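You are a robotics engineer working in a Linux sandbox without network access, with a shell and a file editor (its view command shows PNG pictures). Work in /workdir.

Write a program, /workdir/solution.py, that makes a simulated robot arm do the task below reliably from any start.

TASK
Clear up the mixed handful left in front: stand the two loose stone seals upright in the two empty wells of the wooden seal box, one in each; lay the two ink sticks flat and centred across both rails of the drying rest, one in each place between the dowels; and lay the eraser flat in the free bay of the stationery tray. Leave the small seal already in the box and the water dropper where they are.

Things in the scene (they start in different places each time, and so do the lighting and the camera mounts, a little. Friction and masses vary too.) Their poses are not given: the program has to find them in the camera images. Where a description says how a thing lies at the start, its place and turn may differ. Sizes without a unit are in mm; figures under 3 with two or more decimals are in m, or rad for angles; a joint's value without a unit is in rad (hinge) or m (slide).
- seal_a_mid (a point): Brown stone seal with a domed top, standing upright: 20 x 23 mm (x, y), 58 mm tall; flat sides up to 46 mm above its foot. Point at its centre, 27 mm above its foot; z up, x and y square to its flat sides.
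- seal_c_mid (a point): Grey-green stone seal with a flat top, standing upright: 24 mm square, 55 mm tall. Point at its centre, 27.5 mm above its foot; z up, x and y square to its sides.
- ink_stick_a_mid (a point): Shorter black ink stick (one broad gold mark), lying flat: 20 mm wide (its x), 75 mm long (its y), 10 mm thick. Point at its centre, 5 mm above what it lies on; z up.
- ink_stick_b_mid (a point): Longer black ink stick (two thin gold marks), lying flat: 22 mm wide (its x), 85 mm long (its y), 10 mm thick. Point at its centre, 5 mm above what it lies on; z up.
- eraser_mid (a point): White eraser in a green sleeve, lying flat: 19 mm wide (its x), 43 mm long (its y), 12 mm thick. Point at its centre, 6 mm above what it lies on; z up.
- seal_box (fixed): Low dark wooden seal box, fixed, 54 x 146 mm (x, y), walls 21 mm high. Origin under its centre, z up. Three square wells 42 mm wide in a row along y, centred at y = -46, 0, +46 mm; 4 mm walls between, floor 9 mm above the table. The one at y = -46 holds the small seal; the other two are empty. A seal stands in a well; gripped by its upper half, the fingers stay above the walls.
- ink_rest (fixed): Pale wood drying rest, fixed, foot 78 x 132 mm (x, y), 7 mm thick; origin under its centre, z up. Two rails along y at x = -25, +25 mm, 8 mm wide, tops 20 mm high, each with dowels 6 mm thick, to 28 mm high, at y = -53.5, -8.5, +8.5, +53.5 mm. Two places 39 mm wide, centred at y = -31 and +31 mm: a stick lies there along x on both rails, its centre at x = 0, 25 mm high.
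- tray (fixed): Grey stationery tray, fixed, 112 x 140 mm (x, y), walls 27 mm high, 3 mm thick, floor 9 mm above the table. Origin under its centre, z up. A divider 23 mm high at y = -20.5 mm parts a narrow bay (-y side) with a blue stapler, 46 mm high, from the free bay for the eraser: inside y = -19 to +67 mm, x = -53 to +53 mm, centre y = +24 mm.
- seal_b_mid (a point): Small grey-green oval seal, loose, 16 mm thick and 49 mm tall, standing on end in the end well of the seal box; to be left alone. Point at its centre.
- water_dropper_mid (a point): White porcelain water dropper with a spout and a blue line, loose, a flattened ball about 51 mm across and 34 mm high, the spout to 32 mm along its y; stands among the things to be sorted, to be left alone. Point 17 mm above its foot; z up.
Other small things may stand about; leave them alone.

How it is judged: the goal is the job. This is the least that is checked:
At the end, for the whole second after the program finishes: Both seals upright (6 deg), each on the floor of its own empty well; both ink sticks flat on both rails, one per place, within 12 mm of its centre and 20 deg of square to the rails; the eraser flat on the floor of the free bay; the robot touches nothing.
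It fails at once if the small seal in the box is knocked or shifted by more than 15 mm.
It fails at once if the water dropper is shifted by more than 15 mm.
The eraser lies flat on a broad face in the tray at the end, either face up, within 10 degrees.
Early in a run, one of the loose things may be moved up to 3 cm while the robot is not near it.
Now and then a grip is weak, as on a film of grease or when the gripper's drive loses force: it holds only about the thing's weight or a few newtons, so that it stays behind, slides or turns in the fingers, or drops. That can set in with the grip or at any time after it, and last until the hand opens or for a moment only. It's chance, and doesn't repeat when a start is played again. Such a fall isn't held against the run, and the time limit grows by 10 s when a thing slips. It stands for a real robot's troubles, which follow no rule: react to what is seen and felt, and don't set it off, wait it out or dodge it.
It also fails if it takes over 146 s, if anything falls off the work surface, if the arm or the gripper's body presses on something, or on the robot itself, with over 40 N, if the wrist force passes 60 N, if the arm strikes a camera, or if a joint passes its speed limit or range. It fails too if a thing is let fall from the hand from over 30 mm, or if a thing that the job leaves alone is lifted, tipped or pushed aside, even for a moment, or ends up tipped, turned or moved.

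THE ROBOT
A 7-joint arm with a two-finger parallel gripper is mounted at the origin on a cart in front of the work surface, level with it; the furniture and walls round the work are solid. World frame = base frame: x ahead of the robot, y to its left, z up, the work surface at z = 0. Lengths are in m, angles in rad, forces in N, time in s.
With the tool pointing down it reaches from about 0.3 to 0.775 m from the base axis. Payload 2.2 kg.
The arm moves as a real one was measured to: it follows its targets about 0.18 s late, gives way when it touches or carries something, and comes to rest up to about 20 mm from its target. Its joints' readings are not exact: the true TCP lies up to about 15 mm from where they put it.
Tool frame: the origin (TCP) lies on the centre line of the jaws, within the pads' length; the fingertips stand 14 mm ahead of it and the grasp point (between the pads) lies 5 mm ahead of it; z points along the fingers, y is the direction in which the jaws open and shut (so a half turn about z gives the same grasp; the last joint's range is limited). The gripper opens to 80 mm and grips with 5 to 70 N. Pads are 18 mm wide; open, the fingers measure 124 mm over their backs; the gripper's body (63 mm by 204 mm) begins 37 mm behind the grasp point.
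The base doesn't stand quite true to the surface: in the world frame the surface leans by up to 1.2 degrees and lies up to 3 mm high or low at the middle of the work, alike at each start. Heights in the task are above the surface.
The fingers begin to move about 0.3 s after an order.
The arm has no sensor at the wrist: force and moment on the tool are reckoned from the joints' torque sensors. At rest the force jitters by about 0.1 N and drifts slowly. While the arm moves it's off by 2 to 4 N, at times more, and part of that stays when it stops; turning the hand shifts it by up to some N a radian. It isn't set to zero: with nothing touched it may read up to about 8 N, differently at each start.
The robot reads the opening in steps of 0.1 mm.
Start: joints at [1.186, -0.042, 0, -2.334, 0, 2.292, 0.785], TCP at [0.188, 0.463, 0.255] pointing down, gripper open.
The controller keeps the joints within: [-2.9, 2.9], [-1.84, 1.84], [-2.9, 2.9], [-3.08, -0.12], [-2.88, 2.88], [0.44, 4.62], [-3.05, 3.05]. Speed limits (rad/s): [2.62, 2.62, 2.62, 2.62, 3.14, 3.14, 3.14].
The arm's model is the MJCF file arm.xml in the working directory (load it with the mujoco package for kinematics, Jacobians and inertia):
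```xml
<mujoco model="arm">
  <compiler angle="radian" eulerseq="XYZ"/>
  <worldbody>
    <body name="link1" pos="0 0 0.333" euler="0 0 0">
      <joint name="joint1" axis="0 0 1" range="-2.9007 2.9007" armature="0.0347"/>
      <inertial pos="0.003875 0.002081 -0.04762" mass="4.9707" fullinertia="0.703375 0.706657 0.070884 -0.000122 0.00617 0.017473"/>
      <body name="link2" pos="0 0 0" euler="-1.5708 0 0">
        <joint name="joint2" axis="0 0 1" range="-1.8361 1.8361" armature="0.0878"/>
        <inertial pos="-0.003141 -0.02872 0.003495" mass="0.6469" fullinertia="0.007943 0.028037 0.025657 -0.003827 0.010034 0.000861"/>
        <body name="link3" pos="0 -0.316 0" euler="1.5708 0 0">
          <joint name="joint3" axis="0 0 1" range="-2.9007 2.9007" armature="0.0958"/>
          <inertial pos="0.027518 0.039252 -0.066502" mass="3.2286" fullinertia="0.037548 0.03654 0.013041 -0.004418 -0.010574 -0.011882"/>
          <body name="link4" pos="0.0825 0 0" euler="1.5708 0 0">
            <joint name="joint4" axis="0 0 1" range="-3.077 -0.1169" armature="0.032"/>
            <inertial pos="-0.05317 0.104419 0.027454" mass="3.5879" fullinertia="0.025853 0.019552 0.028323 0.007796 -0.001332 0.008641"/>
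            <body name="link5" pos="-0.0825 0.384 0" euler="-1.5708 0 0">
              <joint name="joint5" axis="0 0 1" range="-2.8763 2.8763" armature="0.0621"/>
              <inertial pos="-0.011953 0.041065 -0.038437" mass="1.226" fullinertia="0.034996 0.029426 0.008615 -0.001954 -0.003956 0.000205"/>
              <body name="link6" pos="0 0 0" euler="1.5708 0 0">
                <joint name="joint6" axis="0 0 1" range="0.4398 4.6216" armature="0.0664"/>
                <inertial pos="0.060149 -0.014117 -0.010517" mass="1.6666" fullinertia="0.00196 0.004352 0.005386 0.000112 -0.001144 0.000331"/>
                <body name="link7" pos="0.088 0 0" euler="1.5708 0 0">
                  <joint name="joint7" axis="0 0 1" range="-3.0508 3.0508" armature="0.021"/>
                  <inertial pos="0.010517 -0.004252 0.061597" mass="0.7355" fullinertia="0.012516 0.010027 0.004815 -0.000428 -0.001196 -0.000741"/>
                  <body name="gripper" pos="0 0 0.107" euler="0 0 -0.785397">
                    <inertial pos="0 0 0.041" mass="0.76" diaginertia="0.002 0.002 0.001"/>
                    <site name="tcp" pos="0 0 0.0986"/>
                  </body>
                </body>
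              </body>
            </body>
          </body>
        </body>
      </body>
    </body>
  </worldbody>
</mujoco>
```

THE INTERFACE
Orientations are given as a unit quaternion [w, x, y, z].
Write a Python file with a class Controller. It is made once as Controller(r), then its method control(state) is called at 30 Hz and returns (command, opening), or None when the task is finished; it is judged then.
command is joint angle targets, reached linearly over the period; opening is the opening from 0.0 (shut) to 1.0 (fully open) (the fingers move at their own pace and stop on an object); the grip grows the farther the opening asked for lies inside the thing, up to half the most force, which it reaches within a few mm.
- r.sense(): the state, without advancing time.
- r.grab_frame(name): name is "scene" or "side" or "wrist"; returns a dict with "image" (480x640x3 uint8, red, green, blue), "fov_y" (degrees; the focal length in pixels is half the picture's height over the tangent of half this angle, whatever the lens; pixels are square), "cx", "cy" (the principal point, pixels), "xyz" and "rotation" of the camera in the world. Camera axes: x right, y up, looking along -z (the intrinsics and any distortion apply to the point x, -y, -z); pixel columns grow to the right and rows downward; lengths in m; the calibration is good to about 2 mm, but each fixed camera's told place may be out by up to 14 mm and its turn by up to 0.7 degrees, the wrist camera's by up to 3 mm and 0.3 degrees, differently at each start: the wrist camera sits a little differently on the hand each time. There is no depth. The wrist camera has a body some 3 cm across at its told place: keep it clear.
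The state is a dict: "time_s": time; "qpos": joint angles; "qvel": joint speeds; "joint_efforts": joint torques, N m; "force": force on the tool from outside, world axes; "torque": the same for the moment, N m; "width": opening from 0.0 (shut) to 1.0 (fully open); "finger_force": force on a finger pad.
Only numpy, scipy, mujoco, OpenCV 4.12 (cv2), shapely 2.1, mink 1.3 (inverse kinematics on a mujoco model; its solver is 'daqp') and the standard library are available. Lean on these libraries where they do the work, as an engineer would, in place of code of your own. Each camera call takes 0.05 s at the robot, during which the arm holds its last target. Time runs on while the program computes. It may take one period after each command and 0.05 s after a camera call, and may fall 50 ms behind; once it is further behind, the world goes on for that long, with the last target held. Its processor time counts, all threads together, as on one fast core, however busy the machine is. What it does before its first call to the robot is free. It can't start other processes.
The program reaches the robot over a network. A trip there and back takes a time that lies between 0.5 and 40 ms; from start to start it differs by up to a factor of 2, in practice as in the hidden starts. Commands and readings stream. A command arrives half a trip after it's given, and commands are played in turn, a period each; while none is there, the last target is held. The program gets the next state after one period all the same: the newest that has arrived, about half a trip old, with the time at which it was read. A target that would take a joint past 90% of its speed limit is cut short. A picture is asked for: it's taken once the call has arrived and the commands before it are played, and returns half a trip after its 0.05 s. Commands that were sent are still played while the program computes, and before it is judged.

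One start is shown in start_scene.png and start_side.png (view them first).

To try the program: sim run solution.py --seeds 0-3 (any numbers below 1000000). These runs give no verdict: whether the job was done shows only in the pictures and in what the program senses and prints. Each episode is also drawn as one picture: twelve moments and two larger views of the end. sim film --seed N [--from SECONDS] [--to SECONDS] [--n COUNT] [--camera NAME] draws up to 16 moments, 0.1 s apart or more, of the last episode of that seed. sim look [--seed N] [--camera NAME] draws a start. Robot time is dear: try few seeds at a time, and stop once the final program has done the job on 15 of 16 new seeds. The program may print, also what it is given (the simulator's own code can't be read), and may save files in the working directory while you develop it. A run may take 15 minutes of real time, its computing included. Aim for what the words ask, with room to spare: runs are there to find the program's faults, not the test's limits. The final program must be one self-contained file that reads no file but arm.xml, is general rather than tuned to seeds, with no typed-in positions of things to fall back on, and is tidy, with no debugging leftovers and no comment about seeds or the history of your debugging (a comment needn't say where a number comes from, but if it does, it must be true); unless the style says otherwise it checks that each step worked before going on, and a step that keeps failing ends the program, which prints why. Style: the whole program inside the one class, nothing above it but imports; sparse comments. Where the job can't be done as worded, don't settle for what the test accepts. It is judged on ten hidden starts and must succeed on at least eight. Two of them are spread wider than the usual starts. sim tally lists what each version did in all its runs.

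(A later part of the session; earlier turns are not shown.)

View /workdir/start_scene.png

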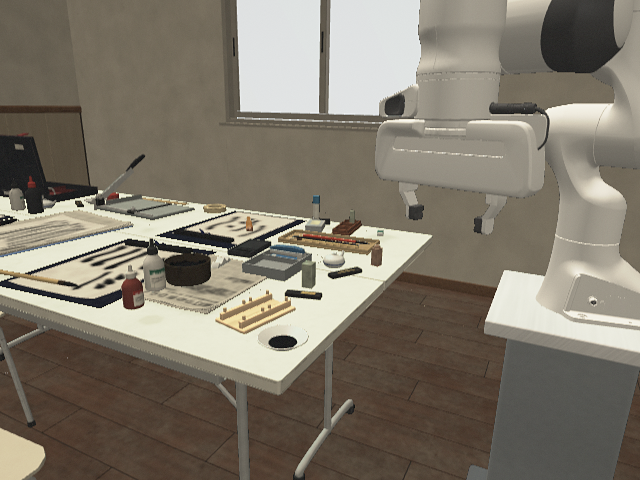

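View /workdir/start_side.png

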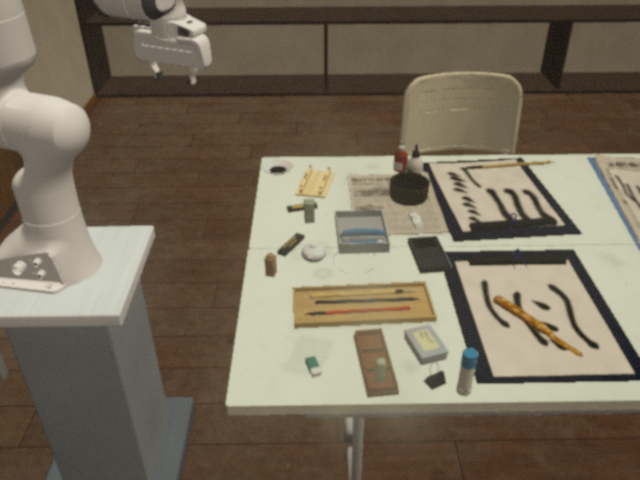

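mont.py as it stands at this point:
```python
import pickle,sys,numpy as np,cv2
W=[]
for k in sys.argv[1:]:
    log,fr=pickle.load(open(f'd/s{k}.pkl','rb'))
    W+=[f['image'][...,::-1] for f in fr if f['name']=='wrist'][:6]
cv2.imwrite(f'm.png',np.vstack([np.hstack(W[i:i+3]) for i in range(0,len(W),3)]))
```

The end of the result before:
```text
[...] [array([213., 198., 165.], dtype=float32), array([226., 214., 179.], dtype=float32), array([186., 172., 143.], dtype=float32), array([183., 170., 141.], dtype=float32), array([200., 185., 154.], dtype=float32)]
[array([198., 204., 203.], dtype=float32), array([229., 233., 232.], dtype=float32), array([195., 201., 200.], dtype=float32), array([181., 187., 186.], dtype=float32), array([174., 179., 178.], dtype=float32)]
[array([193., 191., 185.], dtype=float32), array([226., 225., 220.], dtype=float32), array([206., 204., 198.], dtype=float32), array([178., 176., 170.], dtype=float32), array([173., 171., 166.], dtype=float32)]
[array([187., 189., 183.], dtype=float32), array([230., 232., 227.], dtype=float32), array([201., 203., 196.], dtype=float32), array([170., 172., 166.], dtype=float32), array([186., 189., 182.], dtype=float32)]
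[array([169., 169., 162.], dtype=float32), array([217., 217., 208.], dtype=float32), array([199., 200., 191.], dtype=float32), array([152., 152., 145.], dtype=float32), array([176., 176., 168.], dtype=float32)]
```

```bash
cd /workdir; cat > vis.py <<'E'
import itertools
from types import SimpleNamespace

import cv2
import mujoco
import numpy as np
from scipy.spatial.transform import Rotation


class Controller:
    SIZE = {name: np.array(mm) / 1000 for name, mm in {
        "seal_a": (20, 23, 46), "seal_c": (24, 24, 55),
        "stick_a": (20, 75, 10), "stick_b": (22, 85, 10), "eraser": (19.5, 28, 12),
        "box": (54, 146, 21), "rest": (78, 132, 7), "tray": (112, 140, 27)}.items()}
    # Ranges of brightness, log(red/green) and log(green/blue), relative to the table.
    COLOUR = {
        "seal_a": ((.10, .13, .02), (.70, .41, .38)),
        "seal_c": ((.12, -.13, .02), (.72, .11, .32)),
        "stick": ((0, -.15, -.30), (.45, .15, .10)),
        "gold": ((.40, .05, .30), (1.0, .35, 1.0)),
        "eraser": ((.10, -.90, -.17), (.70, -.15, .30)),
        "box": ((0, .25, .10), (.46, .70, .60)),
        "rest": ((.62, .04, .15), (1.2, .30, .45)),
        "tray": ((0, -.12, -.22), (.87, .20, .22)),
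        "stapler": ((.08, -1.2, -1.0), (.75, -.22, -.22))}

    def __init__(self, r):
        self.r = r
        self.model = mujoco.MjModel.from_xml_path("arm.xml")
        self.data = mujoco.MjData(self.model)
        self.mount = np.zeros(3)

    def fk(self, q):
        self.data.qpos[:] = q
        mujoco.mj_kinematics(self.model, self.data)
        return self.data.site_xpos[0].copy(), self.data.site_xmat[0].reshape(3, 3).copy()

    @staticmethod
    def turn(yaw):
        c, s = np.cos(yaw), np.sin(yaw)
        return np.array([[c, -s, 0], [s, c, 0], [0, 0, 1]])

    @staticmethod
    def corners(lo, hi):
        return np.array(list(itertools.product(*zip(lo, hi))), float)

    def shape(self, name):
        half = self.SIZE[name] / 2
        points = self.corners(-half, half)
        if name == "seal_a":
            dome = [(.0095 * np.cos(e) * np.cos(a), .0105 * np.cos(e) * np.sin(a), .023 + .012 * np.sin(e))
                    for e in (.4, .8, 1.2, 1.5) for a in np.arange(12) * np.pi / 6]
            points = np.vstack([points, dome])
        return points

    def make_view(self, frame, state):
        p, R = self.fk(state["qpos"])
        v = SimpleNamespace(hand_p=p, hand_R=R, f=240 / np.tan(np.radians(frame["fov_y"]) / 2),
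                            c=np.array([frame["cx"], frame["cy"]]), maps={})
        v.R = Rotation.from_quat(frame["rotation"], scalar_first=True).as_matrix() * [1, -1, -1]
        v.p = frame["xyz"] + R @ self.mount
        image = cv2.GaussianBlur(frame["image"].astype(np.float32), (0, 0), .7)
        sample = image[:340:6, ::6].reshape(-1, 3)
        order = np.argsort(sample.min(1))
        v.image = image / np.median(sample[order[int(.8 * len(order)):int(.95 * len(order))]], 0)
        r, g, b = cv2.split(v.image)
        v.tone = cv2.merge([(r + g + b) / 3, cv2.log((r + .03) / (g + .03)), cv2.log((g + .03) / (b + .03))])
        v.open = np.full((480, 640), 1, np.uint8)
        v.open[440:] = 0
        w = state["width"] * .04
        for side in (-1, 1):
            for lo, hi in (((-.013, w - .002, -.008), (.011, w + .017, .015)), ((-.014, w + .004, -.04), (.014, w + .03, -.004))):
                self.paint(v.open, v, p + (self.corners(lo, hi) * [1, side, 1]) @ R.T, 0)
        return v

    @staticmethod
    def project(v, points):
        c = (points - v.p) @ v.R
        return c[..., :2] / np.maximum(c[..., 2:], .01) * v.f + v.c

    def paint(self, mask, v, points, value, grow=0):
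        hull = cv2.convexHull(np.round(self.project(v, points)).astype(np.int32))
        cv2.fillConvexPoly(mask, hull, value)
        if grow:
            cv2.polylines(mask, [hull], True, value, 2 * grow)

    @staticmethod
    def sample(image, uv):
        uv = uv.astype(np.float32)
        return cv2.remap(image, uv[..., 0], uv[..., 1], cv2.INTER_LINEAR)

    def colour(self, v, name):
        name = "stick" if name.startswith("stick") else name
        if name not in v.maps:
            mask = cv2.inRange(v.tone, *self.COLOUR[name])
            if name != "gold":
                mask = cv2.morphologyEx(mask, cv2.MORPH_OPEN, np.ones((3, 3), np.uint8))
            if name == "stick":
                size = int(.013 * v.f / v.p[2]) | 1
                mask = cv2.morphologyEx(mask, cv2.MORPH_CLOSE, cv2.getStructuringElement(cv2.MORPH_ELLIPSE, (size, size)))
            v.maps[name] = (mask & v.open).astype(np.float32)
        return v.maps[name]

    def outline(self, v, name, p, R):
        """Points along a thing's silhouette: in space, in the picture, and their outward normals."""
        points = p + self.shape(name) @ R.T
        uv = self.project(v, points)
        a = cv2.convexHull(uv.astype(np.float32), returnPoints=False)[:, 0]
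        b = np.roll(a, -1)
        d = uv[b] - uv[a]
        length = np.linalg.norm(d, axis=1) + 1e-9
        ends = np.cumsum(length)
        s = (np.arange(96) + .5) / 96 * ends[-1]
        k = np.searchsorted(ends, s)
        t = 1 - (ends[k] - s) / length[k]
        X = points[a[k]] + t[:, None] * (points[b[k]] - points[a[k]])
        return X, self.project(v, X), d[k][:, ::-1] / length[k, None] * [1, -1]

    def edges(self, v, uv, normal, reach, darker=True):
        """Offset of the nearest strong step along each normal, its strength, and whether it's in sight."""
        s = np.arange(-reach - 1.5, reach + 1.6, .5)
        line = uv[:, None] + s[:, None] * normal[:, None]
        seen = self.sample(v.open, line[:, [0, len(s) // 2, -1]]).min(1) > 0
        profile = self.sample(v.image, line)
        step = profile[:, 4:] - profile[:, :-4]
        strength = np.linalg.norm(step, axis=2)
        if darker:
            strength *= np.where(step[..., 2] > 0, 1, .3)
        s = s[2:-2]
        peak = (strength[:, 1:-1] >= strength[:, :-2]) & (strength[:, 1:-1] >= strength[:, 2:])
        k = np.argmax(peak * strength[:, 1:-1] * np.exp(-.5 * (s[1:-1] / reach) ** 2), 1) + 1
        i = np.arange(len(k))
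        l, m, r = strength[i, k - 1], strength[i, k], strength[i, k + 1]
        offset = s[k] + np.clip(.25 * (r - l) / np.maximum(2 * m - l - r, 1e-6), -.5, .5)
        return offset, m * peak[i, k - 1] * seen, seen

    def refine(self, views, name, p, R, sigma, axes=np.eye(3), reaches=(7, 5, 3, 2, 2), darker=True):
        """Fits the silhouette to the pictures; sigma says how far the pose may stray along and about the axes."""
        x, p0, R0, sigma = np.zeros(6), p, R, np.asarray(sigma) + 1e-9
        for reach in reaches:
            H, g, hits, count = np.diag(sigma ** -2.), -x / sigma ** 2, 0, 0
            for v in views:
                X, uv, normal = self.outline(v, name, p, R)
                offset, strength, seen = self.edges(v, uv, normal, reach, darker)
                depth = (X - v.p) @ v.R[:, 2]
                n = np.c_[normal * v.f, -np.sum(normal * (uv - v.c), 1)] / depth[:, None] @ v.R.T
                J = np.c_[n @ axes, np.cross(X - p, n) @ axes]
                w = np.clip(strength / .15, 0, 1) ** 2 / (1 + (offset / (.4 * reach)) ** 2) * .5
                H, g = H + J.T @ (w[:, None] * J), g + J.T @ (w * offset)
                hits += np.sum((strength > .08) & (np.abs(offset) < 1))
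                count += max(seen.sum(), 48)
            x = x + np.linalg.solve(H, g)
            p, R = p0 + axes @ x[:3], Rotation.from_rotvec(axes @ x[3:]).as_matrix() @ R0
        return SimpleNamespace(p=p, R=R, support=hits / count, sd=np.sqrt(np.diag(np.linalg.inv(H))))

    def candidates(self, v, name, lo, hi, floor, lie=np.eye(3), count=3):
        """Poses at which the thing's footprint best covers its colour, seen from above."""
        size = np.abs(lie) @ self.SIZE[name]
        cell = .003 if name in ("box", "rest", "tray") else .002
        n = int((np.hypot(*size[:2]) / 2 + .008) / cell)
        grid = np.stack(np.meshgrid(*(np.arange(a - n * cell, b + n * cell, cell) for a, b in zip(lo, hi)), indexing="ij"), -1)

        def plan(colour, *heights):
            return np.min([self.sample(self.colour(v, colour), self.project(
                v, np.dstack([grid, np.full(grid.shape[:2], floor + h)]))) for h in heights], 0)

        top = plan(name, .15 * size[2], .85 * size[2])
        if name == "tray":
            stapler = plan("stapler", .03)
            top = np.maximum(top, stapler)
        offsets = np.stack(np.meshgrid(*[np.arange(-n, n + 1) * cell] * 2, indexing="ij"), -1)
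        yaws = np.radians(np.arange(0, 360 if name == "tray" else 180, 15 if size[1] < .03 > size[0] else 7.5))
        scores = []
        for yaw in yaws:
            local = offsets @ self.turn(yaw)[:2, :2]
            out = np.max(np.abs(local) - size[:2] / 2, -1)
            inside, ring = out < 0, (out > .002) & (out < .008)
            score = cv2.filter2D(top, -1, np.float32(inside / inside.sum() - ring / ring.sum()))
            if name == "tray":
                bay = np.all(np.abs(local - [0, -.044]) < [.048, .012], -1)
                score = score / 2 + cv2.filter2D(stapler, -1, np.float32(bay / bay.sum())) / 2
            scores.append(score[n:-n, n:-n])
        scores = np.array(scores)
        best, found = scores.max(0), []
        for _ in range(count):
            i, j = np.unravel_index(best.argmax(), best.shape)
            if best[i, j] < .3:
                break
            found.append((np.r_[grid[i + n, j + n], floor + size[2] / 2],
                          self.turn(yaws[scores[:, i, j].argmax()]) @ lie, best[i, j]))
            best[max(i - 10, 0):i + 11, max(j - 10, 0):j + 11] = 0
        return found
E
cat > tv.py <<'E'
import pickle,sys,time,numpy as np,cv2
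from vis import Controller
np.set_printoptions(precision=1,suppress=True,linewidth=160)
c=Controller(None); W=[]
for k in map(int,sys.argv[1:]):
    F=[f for f in pickle.load(open(f'd/s{k}.pkl','rb'))[1] if f['name']=='wrist']
    if k<2: F=F[1:11]
    V=[c.make_view(f,f['st']) for f in F]; ims=[cv2.resize(f['image'][...,::-1],None,fx=1,fy=1) for f in F]
    for v,im in zip(V,ims): im[v.open==0]//=2
    for name in c.SIZE:
        for i,v in enumerate(V):
            t=time.process_time(); out=[]
            for p,R,s in c.candidates(v,name,(.3,-.45),(.75,.45),0):
                fs=[c.refine([v],name,p,c.turn(d)@R,[.01,.01,.02,0,0,.3],reaches=(9,7,5,3,2,2)) for d in ((0,.5,1,1.57,2.1,2.6) if 'seal' in name else (0,))]
                f=max(fs,key=lambda f:f.support); out.append((f.support*s,f,s))
            if not out: continue
            sc,f,s=max(out,key=lambda o:o[0])
            if sc<.35: continue
            print(k,name,i,(f.p-[0,0,c.SIZE[name][2]/2])*1e3,'yaw %.1f sup %.2f col %.2f'%(np.degrees(np.arctan2(f.R[1,0],f.R[0,0]))%180,f.support,s),f.sd[:3]*1e3,'t %.2f'%(time.process_time()-t))
            for u in c.outline(v,name,f.p,f.R)[1]: cv2.circle(ims[i],(int(round(u[0])),int(round(u[1]))),0,(255,0,255),-1)
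    W+=ims[:6]
cv2.imwrite(f'm.png',np.vstack([np.hstack(W[i:i+3]) for i in range(0,len(W),3)]))
E
python tv.py 0 2 3
```

View /workdir/m.png

```text
0 seal_a 1 [516.2 162.2 -30.1] yaw 39.3 sup 0.99 col 0.92 [0.3 1.3 3. ] t 0.23
0 seal_a 2 [ 546.1 -215.2   65.7] yaw 91.8 sup 0.58 col 0.76 [1.  0.7 3.6] t 0.25
0 seal_a 4 [ 498.2 -201.9   10.3] yaw 92.8 sup 0.60 col 0.79 [1.3 0.2 4.8] t 0.23
0 seal_a 7 [512.9 144.  -12. ] yaw 128.0 sup 0.62 col 0.92 [0.2 0.8 1.2] t 0.23
0 seal_a 8 [506.3 149.3  -2.9] yaw 128.8 sup 0.93 col 0.88 [1.  1.2 2.5] t 0.23
0 seal_a 9 [502.  161.2 -14.8] yaw 45.4 sup 0.83 col 0.81 [0.9 1.1 1.5] t 0.23
0 seal_c 2 [ 467.6 -287.7  -76.3] yaw 30.3 sup 0.76 col 0.67 [0.3 0.4 6.4] t 0.17
0 seal_c 9 [602.7 -34.6   1.9] yaw 63.8 sup 0.88 col 0.98 [0.1 0.3 0.9] t 0.19
0 stick_a 0 [432.4 231.5  -0.5] yaw 0.6 sup 1.00 col 0.60 [0.4 0.5 2.3] t 0.33
0 stick_a 1 [432.3 233.9  -8.9] yaw 0.8 sup 1.00 col 0.60 [0.4 1.5 2.4] t 0.32
0 stick_a 2 [ 447.2 -296.9   33.5] yaw 119.8 sup 1.00 col 0.66 [0.4 0.3 2.2] t 0.30
0 stick_a 3 [ 447.8 -293.2   19.9] yaw 120.1 sup 1.00 col 0.93 [0.2 0.2 0.9] t 0.32
0 stick_a 4 [ 438.3 -298.6    5.6] yaw 120.1 sup 0.88 col 0.93 [0.3 0.9 1.7] t 0.32
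0 stick_a 5 [ 445.3 -300.4   11.4] yaw 120.2 sup 0.89 col 0.93 [0.4 0.2 1.5] t 0.32
0 stick_a 7 [428.6 233.8   2.4] yaw 1.3 sup 1.00 col 1.00 [0.3 0.2 0.9] t 0.31
0 stick_b 1 [425.5 258.1 -48. ] yaw 0.7 sup 1.00 col 0.44 [0.5 1.7 2.7] t 0.32
0 stick_b 2 [ 442.6 -301.    -4.3] yaw 119.8 sup 1.00 col 0.64 [0.3 0.3 2.1] t 0.33
0 stick_b 3 [ 443.  -296.6   -2.4] yaw 120.1 sup 1.00 col 0.93 [0.2 0.2 0.8] t 0.32
0 stick_b 4 [ 441.9 -301.1   -4.7] yaw 120.0 sup 0.92 col 0.91 [0.2 0.4 1.1] t 0.32
0 stick_b 5 [ 446.5 -296.7   -3. ] yaw 120.2 sup 1.00 col 0.93 [0.2 0.2 0.8] t 0.32
0 stick_b 7 [422.3 230.4 -22.2] yaw 1.3 sup 0.99 col 0.77 [0.3 0.2 1. ] t 0.32
0 stick_b 8 [403.5 228.2 -30.1] yaw 1.5 sup 1.00 col 0.52 [1.1 0.3 1.4] t 0.33
0 eraser 1 [515.9 -56.6 -12.3] yaw 121.5 sup 0.97 col 0.79 [0.3 0.8 3.7] t 0.13
0 eraser 2 [516.1 -38.5 -34.4] yaw 121.3 sup 0.82 col 0.78 [0.5 2.5 4.2] t 0.13
0 eraser 6 [513.9 -51.9  -5. ] yaw 122.0 sup 0.92 col 0.84 [0.2 0.5 1.4] t 0.14
0 eraser 9 [506.4 -54.1  -9.8] yaw 121.6 sup 0.89 col 0.75 [1.4 0.8 2.5] t 0.14
0 box 9 [648.5  81.5  -0.2] yaw 12.7 sup 0.64 col 0.78 [0.2 0.2 0.5] t 0.16
0 tray 8 [593.1 342.   -1.4] yaw 0.5 sup 0.72 col 0.59 [0.1 0.2 0.5] t 0.68
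2 seal_a 0 [454.8 208.4 -19.3] yaw 129.6 sup 0.93 col 0.94 [1.7 0.6 3.3] t 0.23
2 seal_a 1 [433.4 222.9 -22.2] yaw 39.5 sup 0.94 col 0.83 [2.8 2.7 4.4] t 0.25
2 seal_a 2 [ 691.8 -205.5   25.7] yaw 91.9 sup 0.56 col 0.84 [1.9 0.7 4.6] t 0.27
2 seal_c 0 [482.7  22.5  -4.5] yaw 72.2 sup 1.00 col 0.81 [1.  1.7 2.2] t 0.21
2 seal_c 1 [484.   25.1  -4. ] yaw 164.8 sup 1.00 col 0.92 [1.4 0.2 2.6] t 0.23
2 seal_c 2 [481.7  30.9 -14.1] yaw 165.5 sup 1.00 col 0.76 [1.7 3.2 4.1] t 0.18
2 seal_c 4 [483.   25.5  -0.4] yaw 72.5 sup 0.91 col 0.87 [0.2 0.5 0.8] t 0.19
2 seal_c 6 [484.7  29.3   4. ] yaw 73.6 sup 0.84 col 0.96 [0.1 0.2 0.7] t 0.15
2 stick_a 1 [554.6 -33.7  31.2] yaw 117.1 sup 1.00 col 0.59 [0.7 0.4 2.1] t 0.32
2 stick_a 2 [ 442.7 -289.5  -12.4] yaw 136.9 sup 1.00 col 0.53 [1.4 0.4 2.7] t 0.37
2 stick_a 3 [ 446.1 -287.7   -4.6] yaw 137.1 sup 1.00 col 0.89 [0.3 0.3 0.9] t 0.38
2 stick_a 4 [547.1 -33.1   3.9] yaw 116.6 sup 0.88 col 0.87 [0.6 1.2 1.7] t 0.37
2 stick_b 1 [542.9 -39.1  -4.6] yaw 117.0 sup 1.00 col 0.67 [0.7 0.4 2.1] t 0.31
2 stick_b 2 [542.3 -36.9 -10. ] yaw 117.2 sup 1.00 col 0.64 [0.6 1.7 2.5] t 0.31
2 stick_b 3 [ 437.8 -294.9  -30.1] yaw 137.1 sup 0.99 col 0.77 [0.4 0.3 1.2] t 0.31
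2 stick_b 4 [543.8 -38.8  -0.9] yaw 116.5 sup 0.76 col 0.94 [0.4 1.  1.3] t 0.32
2 stick_b 5 [662.2 314.2  -0.5] yaw 179.3 sup 0.64 col 0.58 [4.  1.6 5.9] t 0.33
2 eraser 0 [460.4 126.9 -27.5] yaw 76.4 sup 0.84 col 0.85 [2.1 1.7 4.5] t 0.13
2 eraser 1 [458.9 144.3 -21.1] yaw 77.1 sup 0.64 col 0.78 [3.1 2.3 6.2] t 0.13
2 eraser 4 [469.4 138.7 -10.1] yaw 77.7 sup 0.99 col 0.92 [0.3 0.2 1.4] t 0.14
2 eraser 5 [471.1 134.    0.5] yaw 76.9 sup 0.99 col 0.97 [0.3 1.8 2.1] t 0.14
2 eraser 6 [470.9 145.5 -10.9] yaw 78.1 sup 0.95 col 0.93 [0.3 0.5 1.5] t 0.14
2 box 0 [644.9  73.9  -6.2] yaw 1.4 sup 0.95 col 0.86 [0.2 0.7 1.6] t 0.16
2 box 1 [645.5  76.5  -4.2] yaw 1.3 sup 0.97 col 0.91 [0.2 0.4 1.1] t 0.16
2 box 4 [645.7  79.    0.6] yaw 1.6 sup 0.83 col 0.76 [0.3 0.2 0.5] t 0.16
2 rest 2 [ 547.4 -319.2    1. ] yaw 169.1 sup 0.97 col 0.83 [0.3 0.3 0.9] t 0.16
2 rest 3 [ 545.5 -317.     0.3] yaw 169.6 sup 0.96 col 0.82 [0.1 0.2 0.4] t 0.17
2 tray 0 [587.5 303.1  -1.8] yaw 179.7 sup 0.69 col 0.69 [0.3 0.2 0.8] t 0.64
2 tray 5 [584.  304.7   6.2] yaw 179.4 sup 0.94 col 0.69 [0.2 0.3 0.3] t 0.89
3 seal_a 0 [455.2  30.6 -23.2] yaw 113.7 sup 0.78 col 0.93 [1.8 2.5 3.5] t 0.25
3 seal_a 1 [454.3  44.  -25.9] yaw 97.1 sup 0.99 col 0.99 [2.1 0.4 3.6] t 0.22
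3 seal_a 2 [469.9  35.1  -0.9] yaw 16.3 sup 0.91 col 0.63 [3.4 6.4 7.9] t 0.24
3 seal_a 4 [458.4  39.9 -18.6] yaw 97.1 sup 0.71 col 0.96 [0.4 0.6 1.3] t 0.25
3 seal_a 6 [462.7  45.8  -5.4] yaw 7.7 sup 0.60 col 0.99 [0.4 0.3 1.6] t 0.25
3 seal_c 0 [523.4 262.6   2.3] yaw 6.8 sup 1.00 col 0.99 [0.9 0.2 2.6] t 0.22
3 seal_c 1 [521.7 266.2 -10.3] yaw 8.6 sup 0.98 col 0.80 [0.9 1.8 2.1] t 0.24
3 seal_c 5 [518.  266.    2.6] yaw 6.3 sup 0.84 col 0.98 [0.1 0.3 0.9] t 0.22
3 stick_a 0 [484.6 177.6  26.1] yaw 113.5 sup 1.00 col 0.64 [1.  0.6 2.3] t 0.34
3 stick_a 1 [478.6 169.   -2.9] yaw 114.2 sup 0.99 col 0.60 [1.7 2.  4. ] t 0.34
3 stick_a 2 [ 467.4 -109.4  -19.4] yaw 5.9 sup 1.00 col 0.54 [1.2 1.2 2.8] t 0.35
3 stick_a 5 [472.4 177.    3.4] yaw 112.8 sup 1.00 col 0.92 [0.3 1.3 2. ] t 0.30
3 stick_a 6 [475.1 171.3   5.8] yaw 114.7 sup 0.89 col 0.89 [0.2 0.9 1.5] t 0.31
3 stick_b 0 [468.8 168.   -9.2] yaw 113.5 sup 1.00 col 0.69 [1.  0.6 2.3] t 0.32
3 stick_b 2 [623.9   6.5   3.2] yaw 81.8 sup 0.71 col 0.64 [ 1.6  8.2 10.8] t 0.33
3 stick_b 5 [478.4 169.2 -12.1] yaw 112.8 sup 0.73 col 0.80 [4.8 2.5 2.2] t 0.35
3 stick_b 6 [470.3 173.1  -1.2] yaw 114.7 sup 0.82 col 0.96 [0.3 0.6 1.1] t 0.36
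3 eraser 2 [ 524.2 -307.   -32.3] yaw 113.2 sup 0.97 col 0.80 [1.4 0.7 5. ] t 0.15
3 eraser 3 [ 532.2 -300.4  -12.1] yaw 113.4 sup 1.00 col 0.85 [0.2 0.6 1.9] t 0.15
3 box 2 [ 620.6 -318.7   -9.8] yaw 172.7 sup 0.97 col 0.83 [0.2 0.3 1.1] t 0.18
3 box 3 [ 622.9 -313.   -11.2] yaw 173.2 sup 0.93 col 0.81 [0.4 0.2 0.6] t 0.17
3 rest 0 [560.4 406.2   4.3] yaw 166.1 sup 0.93 col 0.78 [0.3 0.5 1. ] t 0.17
3 rest 2 [ 569.  -181.    12.2] yaw 92.1 sup 0.72 col 0.50 [0.6 0.3 1.5] t 0.18
3 tray 0 [643.9  73.   -0.2] yaw 170.8 sup 0.88 col 0.53 [0.2 0.5 1. ] t 0.65
3 tray 1 [644.5  72.1  -4.7] yaw 171.3 sup 0.90 col 0.75 [0.2 0.3 0.7] t 0.66
```

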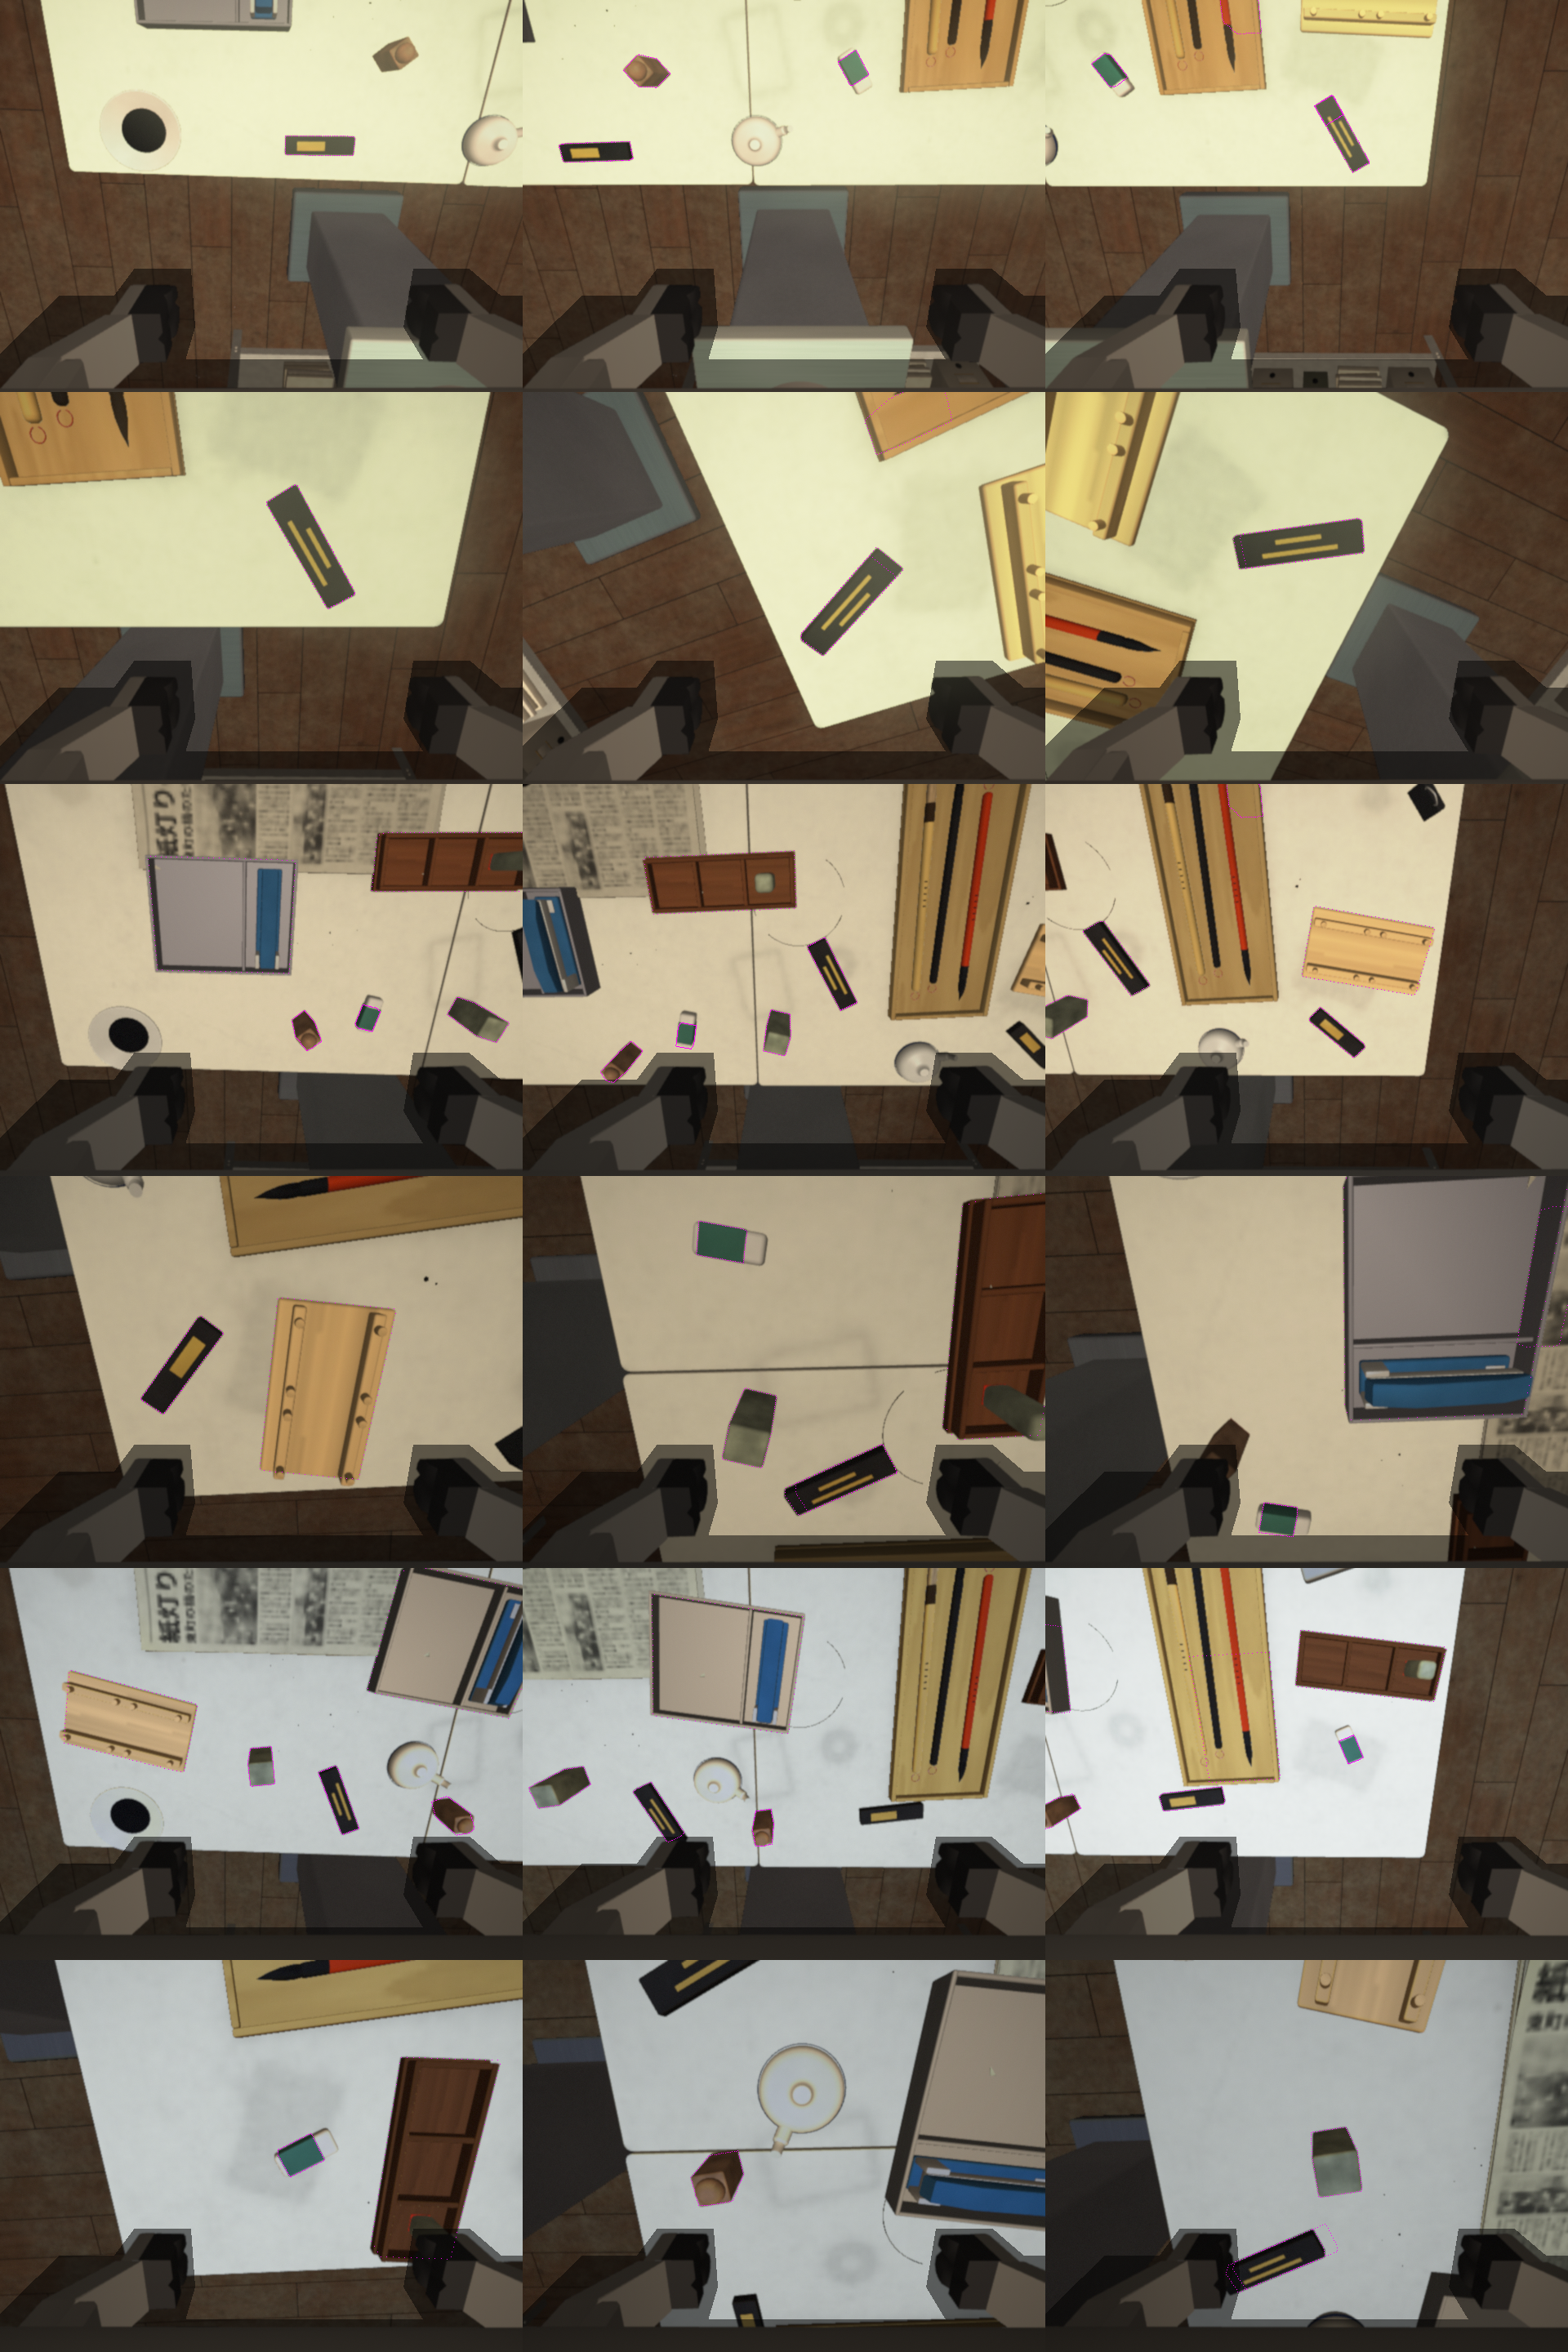

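```bash
cd /workdir; python - <<'E'
s=open('vis.py').read()
s=s.replace('int(.013 * v.f','int(.018 * v.f')
s=s.replace('''        return points

    def make_view''','''        if name == "box":
            points = np.vstack([self.corners(-half, [*half[:2], -.0015]), self.corners([-.025, -.071, 0], [.025, .071, half[2]])])
        return points

    def make_view''')
s=s.replace('(19.5, 28, 12)','(19, 27, 12)')
open('vis.py','w').write(s)
E
cat > ba1.py <<'E'
import pickle,sys,time,numpy as np,cv2
from vis import Controller
c=Controller(None); D=[]
for k in range(7):
    F=[f for f in pickle.load(open(f'd/s{k}.pkl','rb'))[1] if f['name']=='wrist']
    if k<2: F=F[1:11]
    V=[c.make_view(f,f['st']) for f in F]; obs=[]; P={}
    for name in c.SIZE:
        L=[]
        for i,v in enumerate(V):
            for p,R,s in c.candidates(v,name,(.36,-.45),(.72,.48),0):
                fs=[c.refine([v],name,p,c.turn(d)@R,[.01,.01,.002,0,0,.3],reaches=(9,7,5,3,2,2)) for d in ((0,.5,1,1.57,2.1,2.6) if 'seal' in name else (0,))]
                f=max(fs,key=lambda f:f.support); L.append((f.support*s,i,f))
        if not L: continue
        L.sort(key=lambda o:-o[0]); b=L[0]
        if b[0]<.5: continue
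        P[name]=(b[2].p,np.arctan2(b[2].R[1,0],b[2].R[0,0]))
        for sc,i,f in L:
            if sc>.45 and np.linalg.norm((f.p-b[2].p)[:2])<.012:
                f=c.refine([V[i]],name,f.p,b[2].R,[.01,.01,.01,.02,.02,.1],reaches=(4,3,2,2))
                X,uv,n=c.outline(V[i],name,f.p,f.R); o,st,_=c.edges(V[i],uv,n,2.5); m=st>.15
                obs.append((name,i,(uv+o[:,None]*n)[m][::2]))
        print(k,name,round(b[0],2),(b[2].p*1e3).round(),[o[1] for o in obs if o[0]==name])
    D.append(dict(P=P,obs=obs,q=[f['st']['qpos'] for f in F],told=[(v.hand_R.T@(v.p-v.hand_p),v.hand_R.T@v.R) for v in V],f=V[0].f,c=V[0].c))
    print(D[-1]['told'][2])
pickle.dump(D,open('ba.pkl','wb'))
E
python ba1.py
```

```text
0 seal_a 0.8 [507. 150.  22.] [8, 1, 9, 7]
0 seal_c 0.86 [603. -35.  29.] [9]
0 stick_a 0.99 [428. 234.   7.] [7, 1, 0]
0 stick_b 0.93 [ 447. -297.    3.] [5, 3, 4, 2]
0 eraser 0.77 [515. -54.   6.] [1, 9, 6, 2]
0 box 0.75 [649.  81.  14.] [9]
(array([ 0.06730119, -0.01296056, -0.07766209]), array([[ 7.04256439e-04, -9.49595330e-01, -3.13477613e-01],
       [ 9.99999245e-01,  9.84415881e-04, -7.35429922e-04],
       [ 1.00695316e-03, -3.13476858e-01,  9.49595306e-01]]))
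1 seal_a 0.74 [497. -53.  17.] [9, 1, 2, 6]
1 seal_c 0.92 [504. 294.  27.] [0, 8, 7]
1 stick_a 0.89 [453. 210.   2.] [8, 7, 1, 0, 9]
1 stick_b 0.95 [445. -55.   4.] [6, 1, 2]
1 eraser 0.89 [ 425. -187.    5.] [1, 4, 2, 5]
1 box 0.84 [588. 306.  18.] [8]
1 tray 0.76 [ 509. -315.   11.] [2, 5, 4]
(array([ 0.06729933, -0.01296837, -0.0776709 ]), array([[ 7.29169162e-04, -9.49595755e-01, -3.13476268e-01],
       [ 9.99999242e-01,  1.00342704e-03, -7.13551455e-04],
       [ 9.92135996e-04, -3.13475510e-01,  9.49595767e-01]]))
2 seal_a 0.77 [446. 211.  23.] [1]
2 seal_c 0.92 [485.  25.  26.] [1, 0, 6, 4, 2]
2 stick_a 0.89 [ 446. -287.    1.] [3, 1]
2 stick_b 0.9 [544. -39.   3.] [1, 4]
2 eraser 0.91 [471. 138.   4.] [4, 5, 6, 0, 1]
2 box 0.91 [645.  76.  13.] [1, 0, 4]
2 rest 0.8 [ 547. -319.    4.] [2, 3]
2 tray 0.65 [584. 305.  19.] [5, 0]
(array([ 0.06731215, -0.01296882, -0.07768398]), array([[ 7.28362677e-04, -9.49610935e-01, -3.13430283e-01],
       [ 9.99999247e-01,  1.00134928e-03, -7.09982746e-04],
       [ 9.88060566e-04, -3.13429530e-01,  9.49610949e-01]]))
3 seal_a 0.67 [464.  47.  22.] [6, 1, 0]
3 seal_c 0.99 [523. 263.  28.] [0, 5, 1]
3 stick_a 0.92 [472. 176.   7.] [5, 0, 6, 1]
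3 stick_b 0.92 [471. 170.   2.] [0, 6, 5]
3 eraser 0.51 [ 531. -297.    4.] [3, 2]
3 box 0.83 [ 621. -318.    8.] [2, 3]
3 rest 0.66 [560. 407.   6.] [0]
3 tray 0.7 [644.  72.  10.] [1, 0]
(array([ 0.06730203, -0.01296518, -0.07766594]), array([[ 7.00371134e-04, -9.49600488e-01, -3.13461997e-01],
       [ 9.99999238e-01,  9.83629192e-04, -7.45494390e-04],
       [ 1.01625221e-03, -3.13461236e-01,  9.49600453e-01]]))
4 seal_a 0.63 [447. 167.  21.] [0]
4 seal_c 0.89 [481. 241.  27.] [0, 1, 5]
4 stick_a 0.89 [496. -51.   2.] [1]
4 stick_b 0.95 [563.  52.   4.] [1, 0, 4]
4 eraser 0.92 [538. 167.   6.] [0, 6, 1, 5]
4 box 0.82 [ 585. -320.   11.] [2, 3]
4 rest 0.79 [602. 306.  12.] [0]
4 tray 0.73 [671.  84.  14.] [1, 0]
(array([ 0.06730864, -0.01297367, -0.07767042]), array([[ 7.42550519e-04, -9.49602546e-01, -3.13455664e-01],
       [ 9.99999231e-01,  1.01639479e-03, -7.10215690e-04],
       [ 9.93017331e-04, -3.13454895e-01,  9.49602571e-01]]))
5 seal_a 0.71 [524. 136.  22.] [1, 4, 0]
5 seal_c 0.87 [489. 302.  26.] [0, 5, 1]
5 stick_a 0.79 [ 444. -190.    7.] [3, 1, 2]
5 stick_b 0.64 [ 444. -184.    3.] [1]
5 eraser 0.91 [475.  60.   7.] [6, 4, 0, 1]
5 box 0.85 [614. 316.  14.] [0, 5]
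5 rest 0.86 [661.  73.   5.] [1, 0]
5 tray 0.78 [ 598. -312.    6.] [2, 3]
(array([ 0.06731102, -0.01296387, -0.07767706]), array([[ 7.24168648e-04, -9.49606958e-01, -3.13442340e-01],
       [ 9.99999243e-01,  9.99519748e-04, -7.17780527e-04],
       [ 9.94901192e-04, -3.13441583e-01,  9.49606963e-01]]))
6 seal_a 0.72 [534. 201.  22.] [1, 0, 5]
6 seal_c 0.69 [433. -53.  27.] [2, 1]
6 stick_a 0.94 [461. 244.   5.] [5, 0]
6 stick_b 0.91 [ 471. -322.    2.] [3, 2]
6 eraser 0.95 [496.  86.   8.] [6, 4, 1]
6 box 0.83 [ 592. -313.   10.] [2, 3]
6 rest 0.9 [651.  98.   7.] [1, 0, 4]
6 tray 0.6 [600. 335.  19.] [5]
(array([ 0.06730873, -0.0129726 , -0.07766652]), array([[ 7.24696358e-04, -9.49596675e-01, -3.13473492e-01],
       [ 9.99999230e-01,  1.00406222e-03, -7.29753407e-04],
       [ 1.00771830e-03, -3.13472722e-01,  9.49596671e-01]]))
```

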